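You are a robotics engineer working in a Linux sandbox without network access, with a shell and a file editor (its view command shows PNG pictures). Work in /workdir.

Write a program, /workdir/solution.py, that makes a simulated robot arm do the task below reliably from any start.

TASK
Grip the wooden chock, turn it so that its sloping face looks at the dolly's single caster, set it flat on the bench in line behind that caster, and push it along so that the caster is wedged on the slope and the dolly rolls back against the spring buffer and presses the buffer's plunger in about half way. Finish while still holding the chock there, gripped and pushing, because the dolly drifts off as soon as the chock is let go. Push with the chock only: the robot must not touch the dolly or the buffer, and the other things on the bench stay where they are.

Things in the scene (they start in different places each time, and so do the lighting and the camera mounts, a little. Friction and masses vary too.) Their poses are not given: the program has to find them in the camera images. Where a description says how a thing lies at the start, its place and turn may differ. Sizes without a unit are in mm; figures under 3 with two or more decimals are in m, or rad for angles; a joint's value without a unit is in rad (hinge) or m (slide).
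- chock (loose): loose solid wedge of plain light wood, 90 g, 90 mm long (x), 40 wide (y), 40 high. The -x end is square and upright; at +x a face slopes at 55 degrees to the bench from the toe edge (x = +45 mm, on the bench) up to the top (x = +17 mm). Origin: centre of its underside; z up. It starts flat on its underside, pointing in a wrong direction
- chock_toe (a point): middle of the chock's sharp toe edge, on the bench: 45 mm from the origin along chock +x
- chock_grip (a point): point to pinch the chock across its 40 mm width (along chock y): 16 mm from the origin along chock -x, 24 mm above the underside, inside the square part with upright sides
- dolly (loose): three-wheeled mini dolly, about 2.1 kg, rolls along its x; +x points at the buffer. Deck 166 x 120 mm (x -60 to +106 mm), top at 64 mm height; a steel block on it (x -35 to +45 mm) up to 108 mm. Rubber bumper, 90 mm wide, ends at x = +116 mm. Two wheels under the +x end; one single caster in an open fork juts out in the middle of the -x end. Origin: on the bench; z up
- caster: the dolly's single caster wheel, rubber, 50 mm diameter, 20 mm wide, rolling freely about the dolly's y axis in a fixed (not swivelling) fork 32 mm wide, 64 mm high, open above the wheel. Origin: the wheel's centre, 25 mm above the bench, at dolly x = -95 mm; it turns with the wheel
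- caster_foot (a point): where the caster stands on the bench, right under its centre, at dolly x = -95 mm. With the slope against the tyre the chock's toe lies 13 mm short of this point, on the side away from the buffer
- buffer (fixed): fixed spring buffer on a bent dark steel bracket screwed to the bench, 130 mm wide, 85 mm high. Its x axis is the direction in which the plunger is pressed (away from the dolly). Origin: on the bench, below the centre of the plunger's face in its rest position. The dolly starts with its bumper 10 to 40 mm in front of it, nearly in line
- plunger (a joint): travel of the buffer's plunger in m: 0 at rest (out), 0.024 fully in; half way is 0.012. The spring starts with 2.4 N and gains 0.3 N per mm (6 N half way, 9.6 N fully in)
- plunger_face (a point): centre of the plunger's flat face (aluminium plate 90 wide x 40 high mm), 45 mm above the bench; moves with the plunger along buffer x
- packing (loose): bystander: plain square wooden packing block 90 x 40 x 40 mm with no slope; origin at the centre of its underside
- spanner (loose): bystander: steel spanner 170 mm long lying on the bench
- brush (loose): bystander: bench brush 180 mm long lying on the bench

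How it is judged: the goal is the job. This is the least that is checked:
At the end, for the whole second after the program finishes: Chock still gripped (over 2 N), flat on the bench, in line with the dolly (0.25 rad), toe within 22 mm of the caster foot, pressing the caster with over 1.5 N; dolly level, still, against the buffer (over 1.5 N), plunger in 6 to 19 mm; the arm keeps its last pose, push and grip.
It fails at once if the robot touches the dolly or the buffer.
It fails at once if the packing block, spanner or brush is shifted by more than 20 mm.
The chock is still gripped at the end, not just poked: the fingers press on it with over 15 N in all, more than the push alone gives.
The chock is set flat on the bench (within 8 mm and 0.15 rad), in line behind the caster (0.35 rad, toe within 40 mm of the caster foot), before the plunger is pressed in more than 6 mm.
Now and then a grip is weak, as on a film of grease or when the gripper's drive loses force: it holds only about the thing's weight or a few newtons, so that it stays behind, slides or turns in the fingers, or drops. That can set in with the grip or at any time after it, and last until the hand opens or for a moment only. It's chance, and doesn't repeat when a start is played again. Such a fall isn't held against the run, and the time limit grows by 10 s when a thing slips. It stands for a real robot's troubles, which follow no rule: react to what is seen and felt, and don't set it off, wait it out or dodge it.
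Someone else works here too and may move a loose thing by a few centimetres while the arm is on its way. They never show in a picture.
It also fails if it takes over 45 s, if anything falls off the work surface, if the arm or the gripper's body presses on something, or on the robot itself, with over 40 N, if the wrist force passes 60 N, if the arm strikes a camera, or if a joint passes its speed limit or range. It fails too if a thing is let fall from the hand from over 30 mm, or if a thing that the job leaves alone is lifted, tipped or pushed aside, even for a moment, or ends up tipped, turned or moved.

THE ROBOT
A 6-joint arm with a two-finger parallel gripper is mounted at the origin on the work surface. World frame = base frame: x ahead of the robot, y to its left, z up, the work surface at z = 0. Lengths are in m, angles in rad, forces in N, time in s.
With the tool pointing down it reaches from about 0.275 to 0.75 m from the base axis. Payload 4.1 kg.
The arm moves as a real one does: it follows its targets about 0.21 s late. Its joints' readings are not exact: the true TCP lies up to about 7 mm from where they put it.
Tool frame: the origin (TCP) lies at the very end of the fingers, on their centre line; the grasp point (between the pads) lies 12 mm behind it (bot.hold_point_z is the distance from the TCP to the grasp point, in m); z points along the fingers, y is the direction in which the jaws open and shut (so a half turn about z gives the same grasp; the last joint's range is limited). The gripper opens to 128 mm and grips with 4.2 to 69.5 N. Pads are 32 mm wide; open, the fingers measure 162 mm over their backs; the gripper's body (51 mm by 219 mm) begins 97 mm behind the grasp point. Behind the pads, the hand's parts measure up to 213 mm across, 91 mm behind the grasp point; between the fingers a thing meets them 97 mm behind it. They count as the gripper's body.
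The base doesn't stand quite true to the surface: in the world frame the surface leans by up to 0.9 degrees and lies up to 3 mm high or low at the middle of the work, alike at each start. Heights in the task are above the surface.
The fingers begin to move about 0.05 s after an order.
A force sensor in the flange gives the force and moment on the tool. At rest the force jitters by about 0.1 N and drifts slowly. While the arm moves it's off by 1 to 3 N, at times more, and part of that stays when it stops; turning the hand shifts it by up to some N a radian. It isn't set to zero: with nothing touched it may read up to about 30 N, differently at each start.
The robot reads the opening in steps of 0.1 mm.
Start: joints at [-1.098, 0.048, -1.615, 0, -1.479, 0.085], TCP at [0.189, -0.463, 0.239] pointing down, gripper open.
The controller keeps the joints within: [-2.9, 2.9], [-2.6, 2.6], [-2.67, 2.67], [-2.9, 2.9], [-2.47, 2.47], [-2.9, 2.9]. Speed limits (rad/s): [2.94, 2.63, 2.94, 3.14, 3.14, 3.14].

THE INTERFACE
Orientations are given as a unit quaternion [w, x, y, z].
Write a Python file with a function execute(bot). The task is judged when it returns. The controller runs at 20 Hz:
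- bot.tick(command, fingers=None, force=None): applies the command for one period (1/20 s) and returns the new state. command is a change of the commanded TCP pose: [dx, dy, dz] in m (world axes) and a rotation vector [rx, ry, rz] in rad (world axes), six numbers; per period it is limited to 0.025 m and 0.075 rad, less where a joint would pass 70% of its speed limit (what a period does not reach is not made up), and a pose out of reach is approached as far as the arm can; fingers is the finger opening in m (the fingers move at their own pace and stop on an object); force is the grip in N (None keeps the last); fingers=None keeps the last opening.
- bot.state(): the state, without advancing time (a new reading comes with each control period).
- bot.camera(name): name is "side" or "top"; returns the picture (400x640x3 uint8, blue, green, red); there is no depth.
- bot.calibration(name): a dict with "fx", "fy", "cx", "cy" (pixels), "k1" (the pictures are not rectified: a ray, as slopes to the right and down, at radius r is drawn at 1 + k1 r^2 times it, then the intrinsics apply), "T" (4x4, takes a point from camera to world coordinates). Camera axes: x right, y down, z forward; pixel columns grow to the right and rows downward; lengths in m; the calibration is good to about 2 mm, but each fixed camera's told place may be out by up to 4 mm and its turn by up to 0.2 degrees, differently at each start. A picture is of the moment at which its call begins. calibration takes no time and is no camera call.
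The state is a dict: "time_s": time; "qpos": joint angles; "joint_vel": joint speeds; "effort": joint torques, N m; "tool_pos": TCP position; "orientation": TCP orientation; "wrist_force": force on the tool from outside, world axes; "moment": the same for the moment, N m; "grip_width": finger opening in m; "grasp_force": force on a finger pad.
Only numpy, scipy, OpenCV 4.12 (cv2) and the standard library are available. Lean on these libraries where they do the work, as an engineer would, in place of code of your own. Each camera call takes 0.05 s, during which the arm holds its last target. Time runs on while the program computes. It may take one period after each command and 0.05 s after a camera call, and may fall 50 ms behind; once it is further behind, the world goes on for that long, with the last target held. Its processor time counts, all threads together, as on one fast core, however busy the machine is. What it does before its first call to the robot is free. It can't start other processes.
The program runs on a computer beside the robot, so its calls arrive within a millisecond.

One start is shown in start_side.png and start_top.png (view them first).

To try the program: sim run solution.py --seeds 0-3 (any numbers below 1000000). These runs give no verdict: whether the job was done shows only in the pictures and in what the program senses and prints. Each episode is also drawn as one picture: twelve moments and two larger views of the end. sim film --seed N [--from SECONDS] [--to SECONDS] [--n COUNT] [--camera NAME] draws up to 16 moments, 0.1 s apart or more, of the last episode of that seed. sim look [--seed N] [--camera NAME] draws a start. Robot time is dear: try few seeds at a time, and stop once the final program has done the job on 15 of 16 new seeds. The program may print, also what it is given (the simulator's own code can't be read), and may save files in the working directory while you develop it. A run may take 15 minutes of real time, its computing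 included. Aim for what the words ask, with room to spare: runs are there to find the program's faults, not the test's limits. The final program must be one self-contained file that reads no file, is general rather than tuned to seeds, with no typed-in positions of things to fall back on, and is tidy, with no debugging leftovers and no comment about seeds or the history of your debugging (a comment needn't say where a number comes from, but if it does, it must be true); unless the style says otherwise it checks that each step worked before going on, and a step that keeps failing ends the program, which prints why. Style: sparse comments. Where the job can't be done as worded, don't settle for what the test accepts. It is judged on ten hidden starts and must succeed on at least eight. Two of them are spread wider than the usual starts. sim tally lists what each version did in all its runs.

View /workdir/start_side.png

View /workdir/start_top.png

```bash
cd /workdir; ls -la; sim --help; nproc; python3 -V
```

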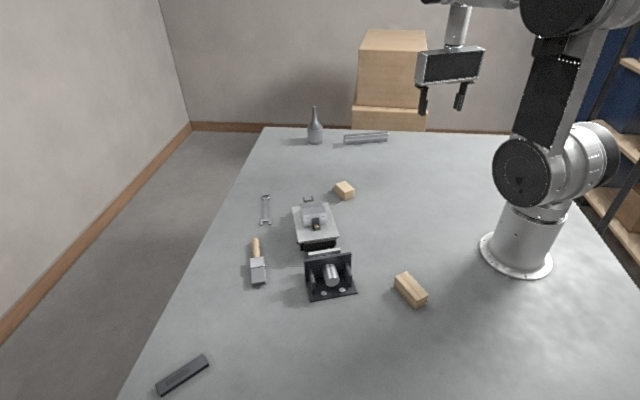

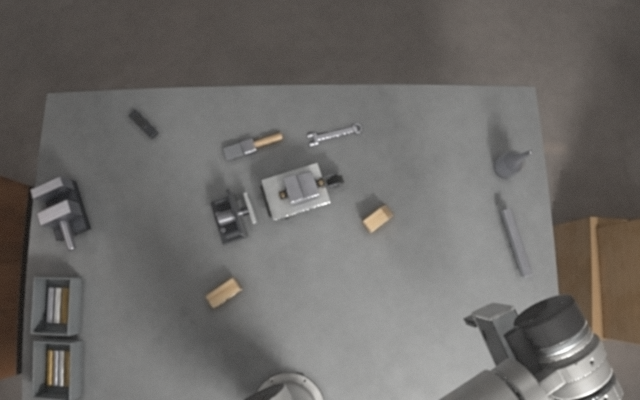

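```text
total 600
drwxr-xr-x  3 agent agent   4096 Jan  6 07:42 .
drwxr-xr-x 23 root  root    4096 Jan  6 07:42 ..
drwxr-xr-x  2 agent agent   4096 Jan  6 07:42 pics
-rw-r--r--  1 agent agent 308892 Jan  1  1970 start_side.png
-rw-r--r--  1 agent agent 290311 Jan  1  1970 start_top.png
usage: sim [-h] {run,look,film,tally} ...

positional arguments:
  {run,look,film,tally}

options:
  -h, --help            show this help message and exit
4
Python 3.13.15
```

```bash
cd /workdir; for c in run look film tally; do sim $c --help; done; python3 -c "
import cv2
for n in ['top','side']:
    im=cv2.imread(f'start_{n}.png'); c=im[110:330,190:450] if n=='top' else im[160:330,220:450]
    cv2.imwrite(f'z_{n}.png',cv2.resize(c,None,fx=5,fy=5,interpolation=cv2.INTER_CUBIC))
"; pip list 2>/dev/null
```

View /workdir/z_top.png

View /workdir/z_side.png

```text
usage: sim run [-h] [--seeds SEEDS] [--film] program

positional arguments:
  program

options:
  -h, --help     show this help message and exit
  --seeds SEEDS
  --film
usage: sim look [-h] [--seed SEED] [--camera CAMERA]

options:
  -h, --help       show this help message and exit
  --seed SEED
  --camera CAMERA
usage: sim film [-h] [--seed SEED] [--from START] [--to STOP] [--n N]
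                [--camera CAMERA]

options:
  -h, --help       show this help message and exit
  --seed SEED
  --from START
  --to STOP
  --n N
  --camera CAMERA
usage: sim tally [-h] [program]

positional arguments:
  program

options:
  -h, --help  show this help message and exit
```

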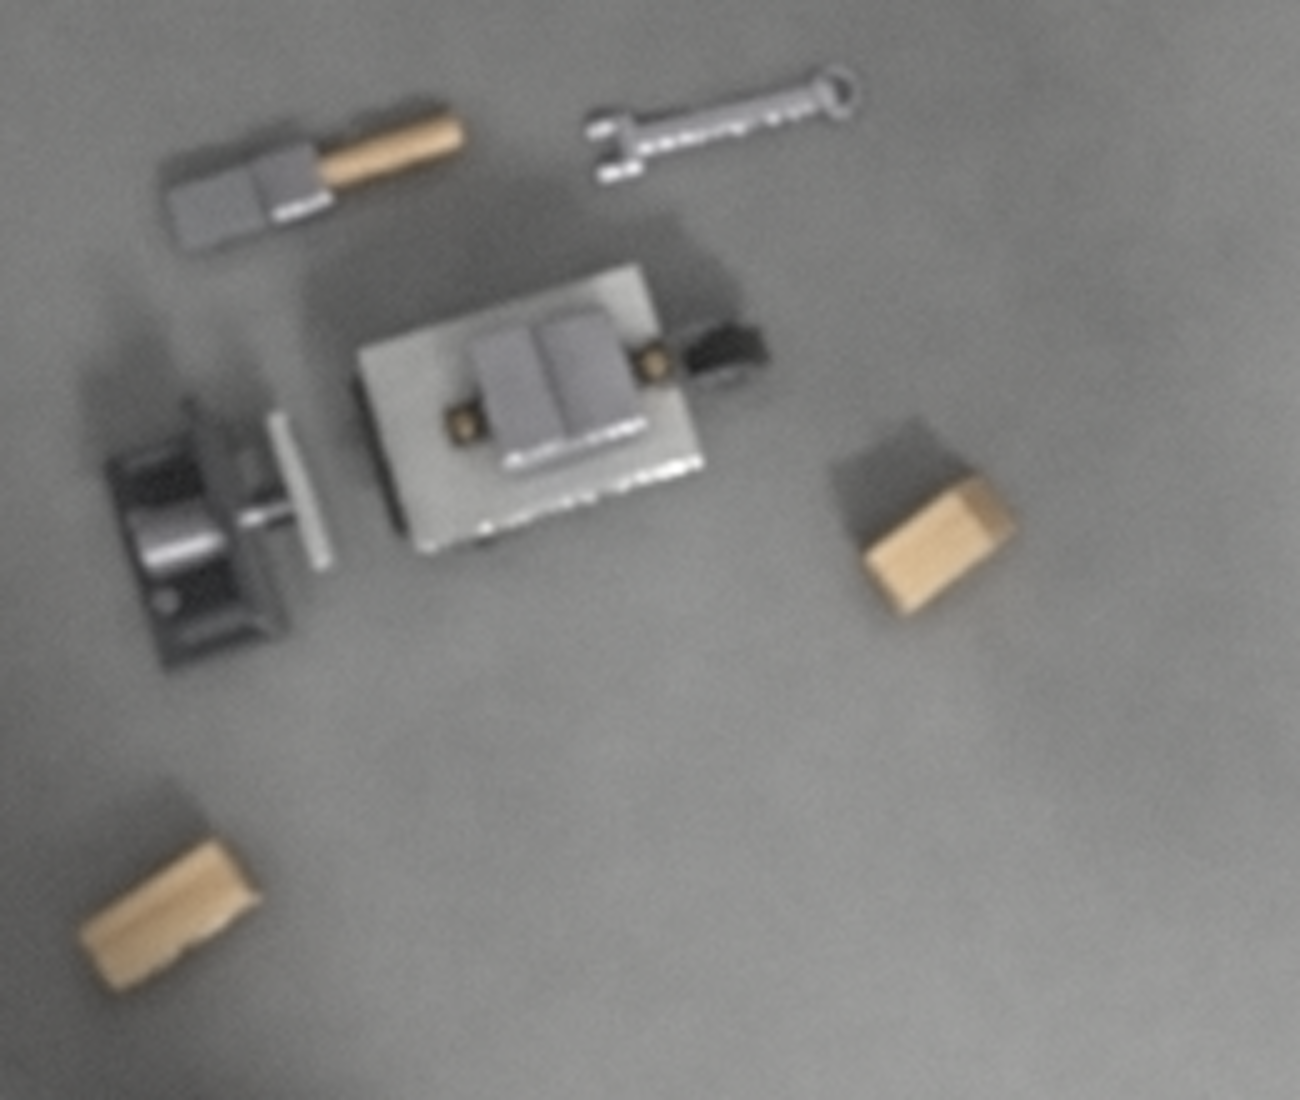

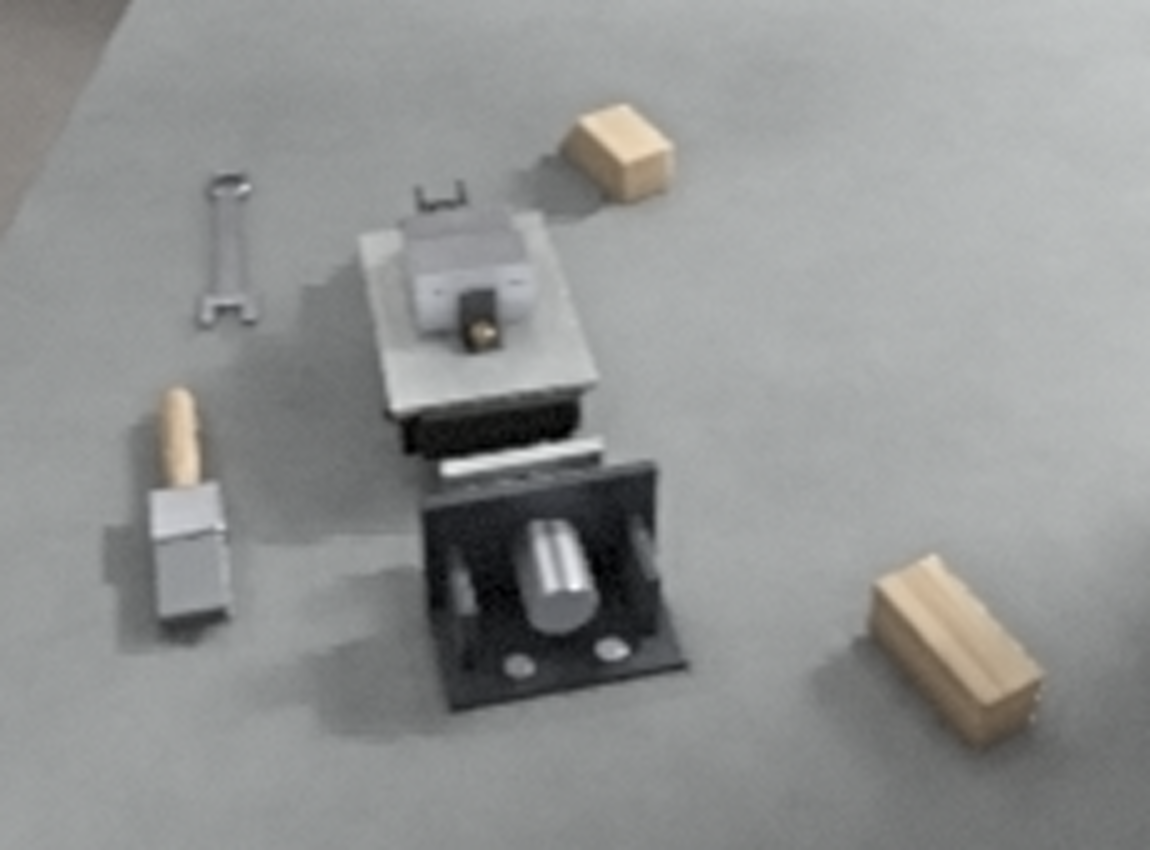

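```bash
cd /workdir; mkdir -p data; cat > cap.py <<'E'
import pickle,glob,numpy as np
def execute(bot):
    d={n:[bot.camera(n) for _ in range(3)] for n in('top','side')}
    d['cal']={n:bot.calibration(n) for n in('top','side')}
    d['state']=bot.state()
    k=int(abs(d['cal']['top']['T'][0][3])*1e9)%1000000
    pickle.dump(d,open(f'/workdir/data/c_{k}.pkl','wb'))
    print(k)
    np.set_printoptions(precision=4,suppress=True)
    if len(glob.glob('/workdir/data/c_*'))<3: print(d['cal'],d['state'],bot.hold_point_z,[a for a in dir(bot) if a[0]!='_'])
E
time sim run cap.py --seeds 0-11; ls data pics
```

```text
seed 0: ran (1.6 s)
  peaks (forces smoothed over 0.04 s; joint_speed as a share of its limit): {'wrist_N': 0.02, 'joint_speed': 0.0}
  printed:
    498289
    {'top': {'fx': 415.4278306656876, 'fy': 415.4278306656876, 'cx': 322.32848763189855, 'cy': 199.57378715797552, 'k1': -0.10969904989718526, 'T': array([[-0.0059, -0.983 ,  0.1833,  0.3765],
           [-1.    ,  0.0055, -0.0025, -0.1082],
           [ 0.0015, -0.1833, -0.983 ,  1.1796],
           [ 0.    ,  0.    ,  0.    ,  1.    ]])}, 'side': {'fx': 350.47777019884785, 'fy': 350.47777019884785, 'cx': 319.9774193763495, 'cy': 203.55751524050265, 'k1': -0.017521400630370793, 'T': array([[-0.9919, -0.096 ,  0.0829,  0.4934],
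           [-0.1244,  0.609 , -0.7833,  0.7867],
           [ 0.0247, -0.7873, -0.616 ,  0.7615],
           [ 0.    ,  0.    ,  0.    ,  1.    ]])}} {'time_s': 0.3, 'qpos': array([-1.0981,  0.0482, -1.6145,  0.0001, -1.4789,  0.0849]), 'joint_vel': array([-0.0009,  0.0001,  0.0013,  0.0005, -0.0005, -0.0015]), 'effort': array([  0.236 , -36.8079,  32.2378,  -1.3389,   0.0856,  -0.0008]), 'tool_pos': array([ 0.1891, -0.4628,  0.2385]), 'orientation': array([-0.    ,  0.8301, -0.5576, -0.    ]), 'wrist_force': array([  5.5038,  10.5486, -17.7331]), 'moment': array([ 0.357 , -0.0195,  0.0988]), 'grasp_force': 0.0, 'grip_width': 0.128472} 0.0115 ['Unreachable', 'calibration', 'camera', 'hold_point_z', 'state', 'tick']
seed 1: ran (1.6 s)
  peaks (forces smoothed over 0.04 s; joint_speed as a share of its limit): {'wrist_N': 0.02, 'joint_speed': 0.0}
  printed:
    690470
seed 2: ran (1.6 s)
  peaks (forces smoothed over 0.04 s; joint_speed as a share of its limit): {'wrist_N': 0.02, 'joint_speed': 0.0}
  printed:
    396545
    {'top': {'fx': 415.4278306656876, 'fy': 415.4278306656876, 'cx': 322.32848763189855, 'cy': 199.57378715797552, 'k1': -0.10969904989718526, 'T': array([[ 0.0149, -0.9825,  0.1859,  0.3714],
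           [-0.9995, -0.0199, -0.0246, -0.0805],
           [ 0.0279, -0.1854, -0.9823,  1.2054],
           [ 0.    ,  0.    ,  0.    ,  1.    ]])}, 'side': {'fx': 350.47777019884785, 'fy': 350.47777019884785, 'cx': 319.9774193763495, 'cy': 203.55751524050265, 'k1': -0.017521400630370793, 'T': array([[-0.9912, -0.0925,  0.0944,  0.489 ],
           [-0.1315,  0.6187, -0.7746,  0.8039],
           [ 0.0132, -0.7802, -0.6254,  0.7971],
           [ 0.    ,  0.    ,  0.    ,  1.    ]])}} {'time_s': 0.3, 'qpos': array([-1.0981,  0.0482, -1.6145,  0.0001, -1.4789,  0.0849]), 'joint_vel': array([ 0.0001,  0.0002, -0.0004, -0.0006, -0.0008,  0.0017]), 'effort': array([  0.2319, -36.813 ,  32.2368,  -1.3541,   0.0814,  -0.0022]), 'tool_pos': array([ 0.1891, -0.4628,  0.2385]), 'orientation': array([-0.    ,  0.8301, -0.5576, -0.    ]), 'wrist_force': array([ -0.3215,  -3.9145, -15.2239]), 'moment': array([ 0.1015, -0.2277,  0.0416]), 'grasp_force': 0.0, 'grip_width': 0.128472} 0.0115 ['Unreachable', 'calibration', 'camera', 'hold_point_z', 'state', 'tick']
seed 3: ran (1.6 s)
  peaks (forces smoothed over 0.04 s; joint_speed as a share of its limit): {'wrist_N': 0.02, 'joint_speed': 0.0}
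  printed:
    671470
seed 4: ran (1.6 s)
  peaks (forces smoothed over 0.04 s; joint_speed as a share of its limit): {'wrist_N': 0.02, 'joint_speed': 0.0}
  printed:
    378485
seed 5: ran (1.6 s)
  peaks (forces smoothed over 0.04 s; joint_speed as a share of its limit): {'wrist_N': 0.02, 'joint_speed': 0.0}
  printed:
    519346
seed 6: ran (1.6 s)
  peaks (forces smoothed over 0.04 s; joint_speed as a share of its limit): {'wrist_N': 0.02, 'joint_speed': 0.0}
  printed:
    578584
seed 7: ran (1.6 s)
  peaks (forces smoothed over 0.04 s; joint_speed as a share of its limit): {'wrist_N': 0.02, 'joint_speed': 0.0}
  printed:
    826546
seed 8: ran (1.6 s)
  peaks (forces smoothed over 0.04 s; joint_speed as a share of its limit): {'wrist_N': 0.02, 'joint_speed': 0.0}
  printed:
    590233
seed 9: ran (1.6 s)
  peaks (forces smoothed over 0.04 s; joint_speed as a share of its limit): {'wrist_N': 0.02, 'joint_speed': 0.0}
  printed:
    787994
seed 10: ran (1.6 s)
  peaks (forces smoothed over 0.04 s; joint_speed as a share of its limit): {'wrist_N': 0.02, 'joint_speed': 0.0}
  printed:
    402994
seed 11: ran (1.6 s)
  peaks (forces smoothed over 0.04 s; joint_speed as a share of its limit): {'wrist_N': 0.02, 'joint_speed': 0.0}
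  printed:
    800183
12 run
data:
c_378485.pkl
c_396545.pkl
c_402994.pkl
c_498289.pkl
c_519346.pkl
c_578584.pkl
c_590233.pkl
c_671470.pkl
c_690470.pkl
c_787994.pkl
c_800183.pkl
c_826546.pkl

pics:

real	0m13.288s
user	0m0.031s
sys	0m0.004s
```

```bash
cd /workdir; i=0; for k in 498289 690470 396545 671470 378485 519346 578584 826546 590233 787994 402994 800183; do mv data/c_$k.pkl data/s$i.pkl; i=$((i+1)); done
python3 -c "
import cv2,pickle,numpy as np
for n in ['top','side']:
    ims=[pickle.load(open(f'data/s{i}.pkl','rb'))[n][0] for i in range(12)]
    cv2.imwrite(f'z_{n}.png',np.vstack([np.hstack(ims[r*3:r*3+3]) for r in range(4)]))
"
```

View /workdir/z_top.png

View /workdir/z_side.png

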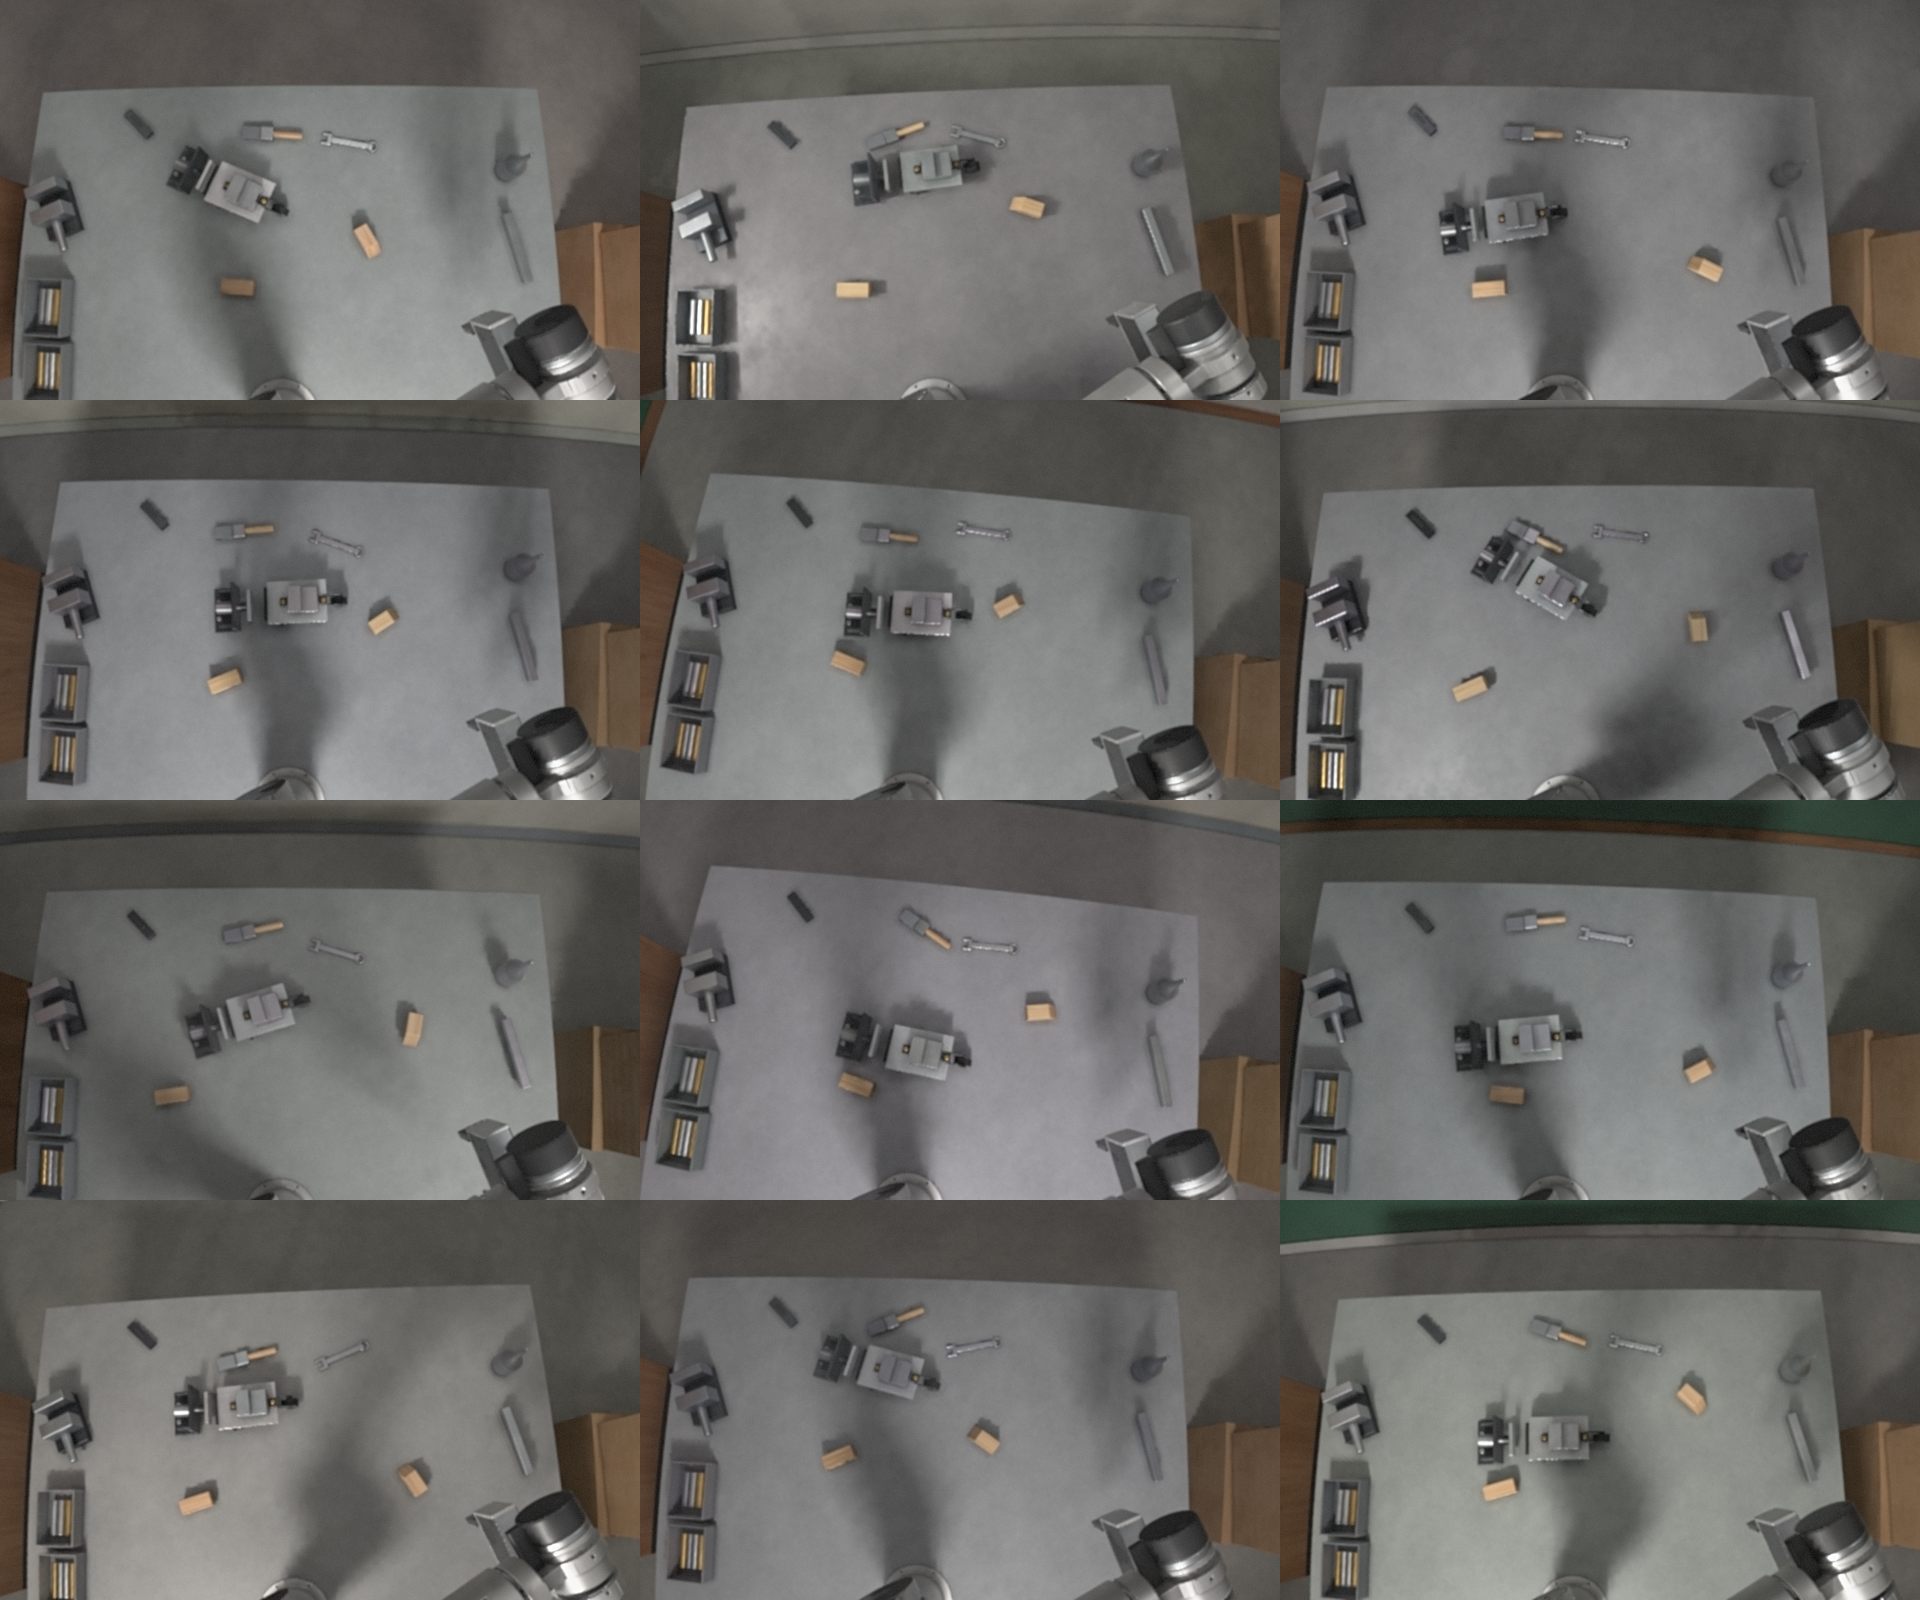

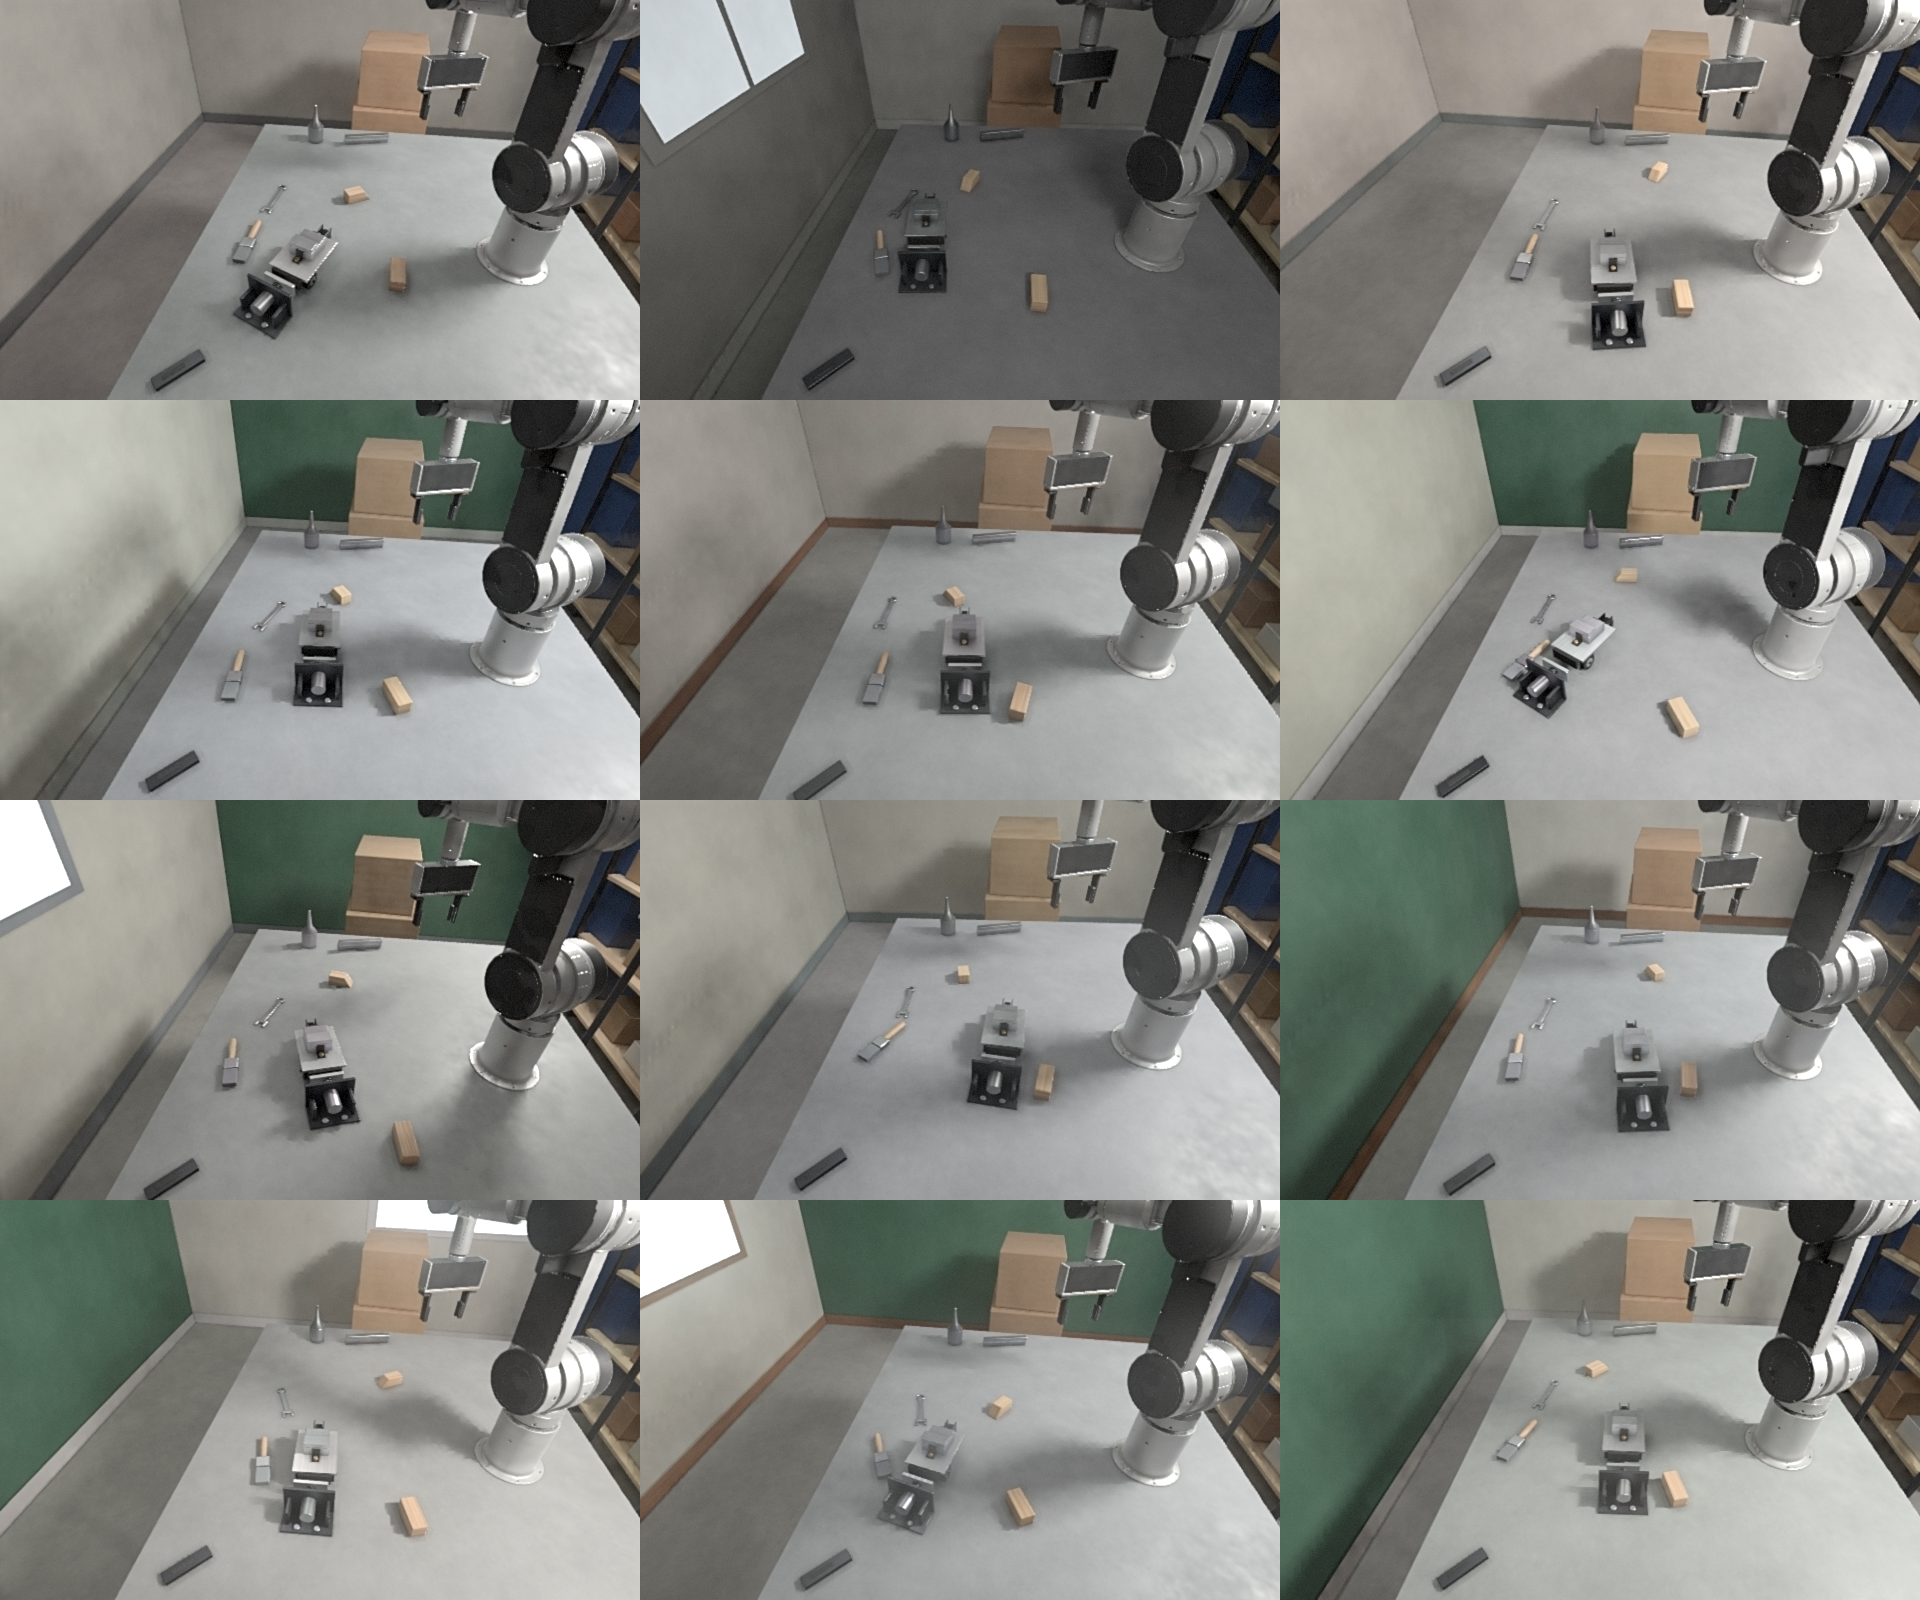

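```bash
cd /workdir; cat > dev.py <<'E'
import cv2,pickle,numpy as np
np.set_printoptions(precision=4,suppress=True,linewidth=160)
def load(i): return pickle.load(open(f'data/s{i}.pkl','rb'))
def proj(c,P):
    T=c['T'];q=(np.asarray(P)-T[:3,3])@T[:3,:3];s=q[...,:2]/q[...,2:]
    s=s*(1+c['k1']*(s*s).sum(-1,keepdims=True));return s*[c['fx'],c['fy']]+[c['cx'],c['cy']]
def rect(im,c,pose,xs,ys,z):
    X,Y=np.meshgrid(xs,ys);cs,sn=np.cos(pose[2]),np.sin(pose[2])
    P=np.stack([pose[0]+cs*X-sn*Y,pose[1]+sn*X+cs*Y,X*0+z],-1)
    return cv2.remap(im,proj(c,P).astype('f4'),None,cv2.INTER_CUBIC)
def grid(ims,n):
    ims=list(ims)
    while len(ims)%n: ims.append(ims[0]*0)
    return np.vstack([np.hstack(ims[r:r+n]) for r in range(0,len(ims),n)])
E
python3 -c "
from dev import *
o=[];w=[]
for i in range(12):
    d=load(i);im=np.mean(d['top'],0).astype('u1')
    o.append(rect(im,d['cal']['top'],(0.55,0.08,np.pi/2),np.arange(-.25,.3,.001),np.arange(.2,-.2,-.001),.064))
    if i in(0,1,6):
      for n in('top','side'):
        f=d[n][0].astype('f4');w.append(np.clip((f[...,2]-f[...,0])/(f.sum(-1)+10)*900+50,0,255).astype('u1'))
cv2.imwrite('z_top.png',grid(o,3));cv2.imwrite('z_side.png',grid(w,2))
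print(np.std(np.array(d['top'],float),0).mean())
"
```

View /workdir/z_top.png

View /workdir/z_side.png

```text
1.147151405864149
```

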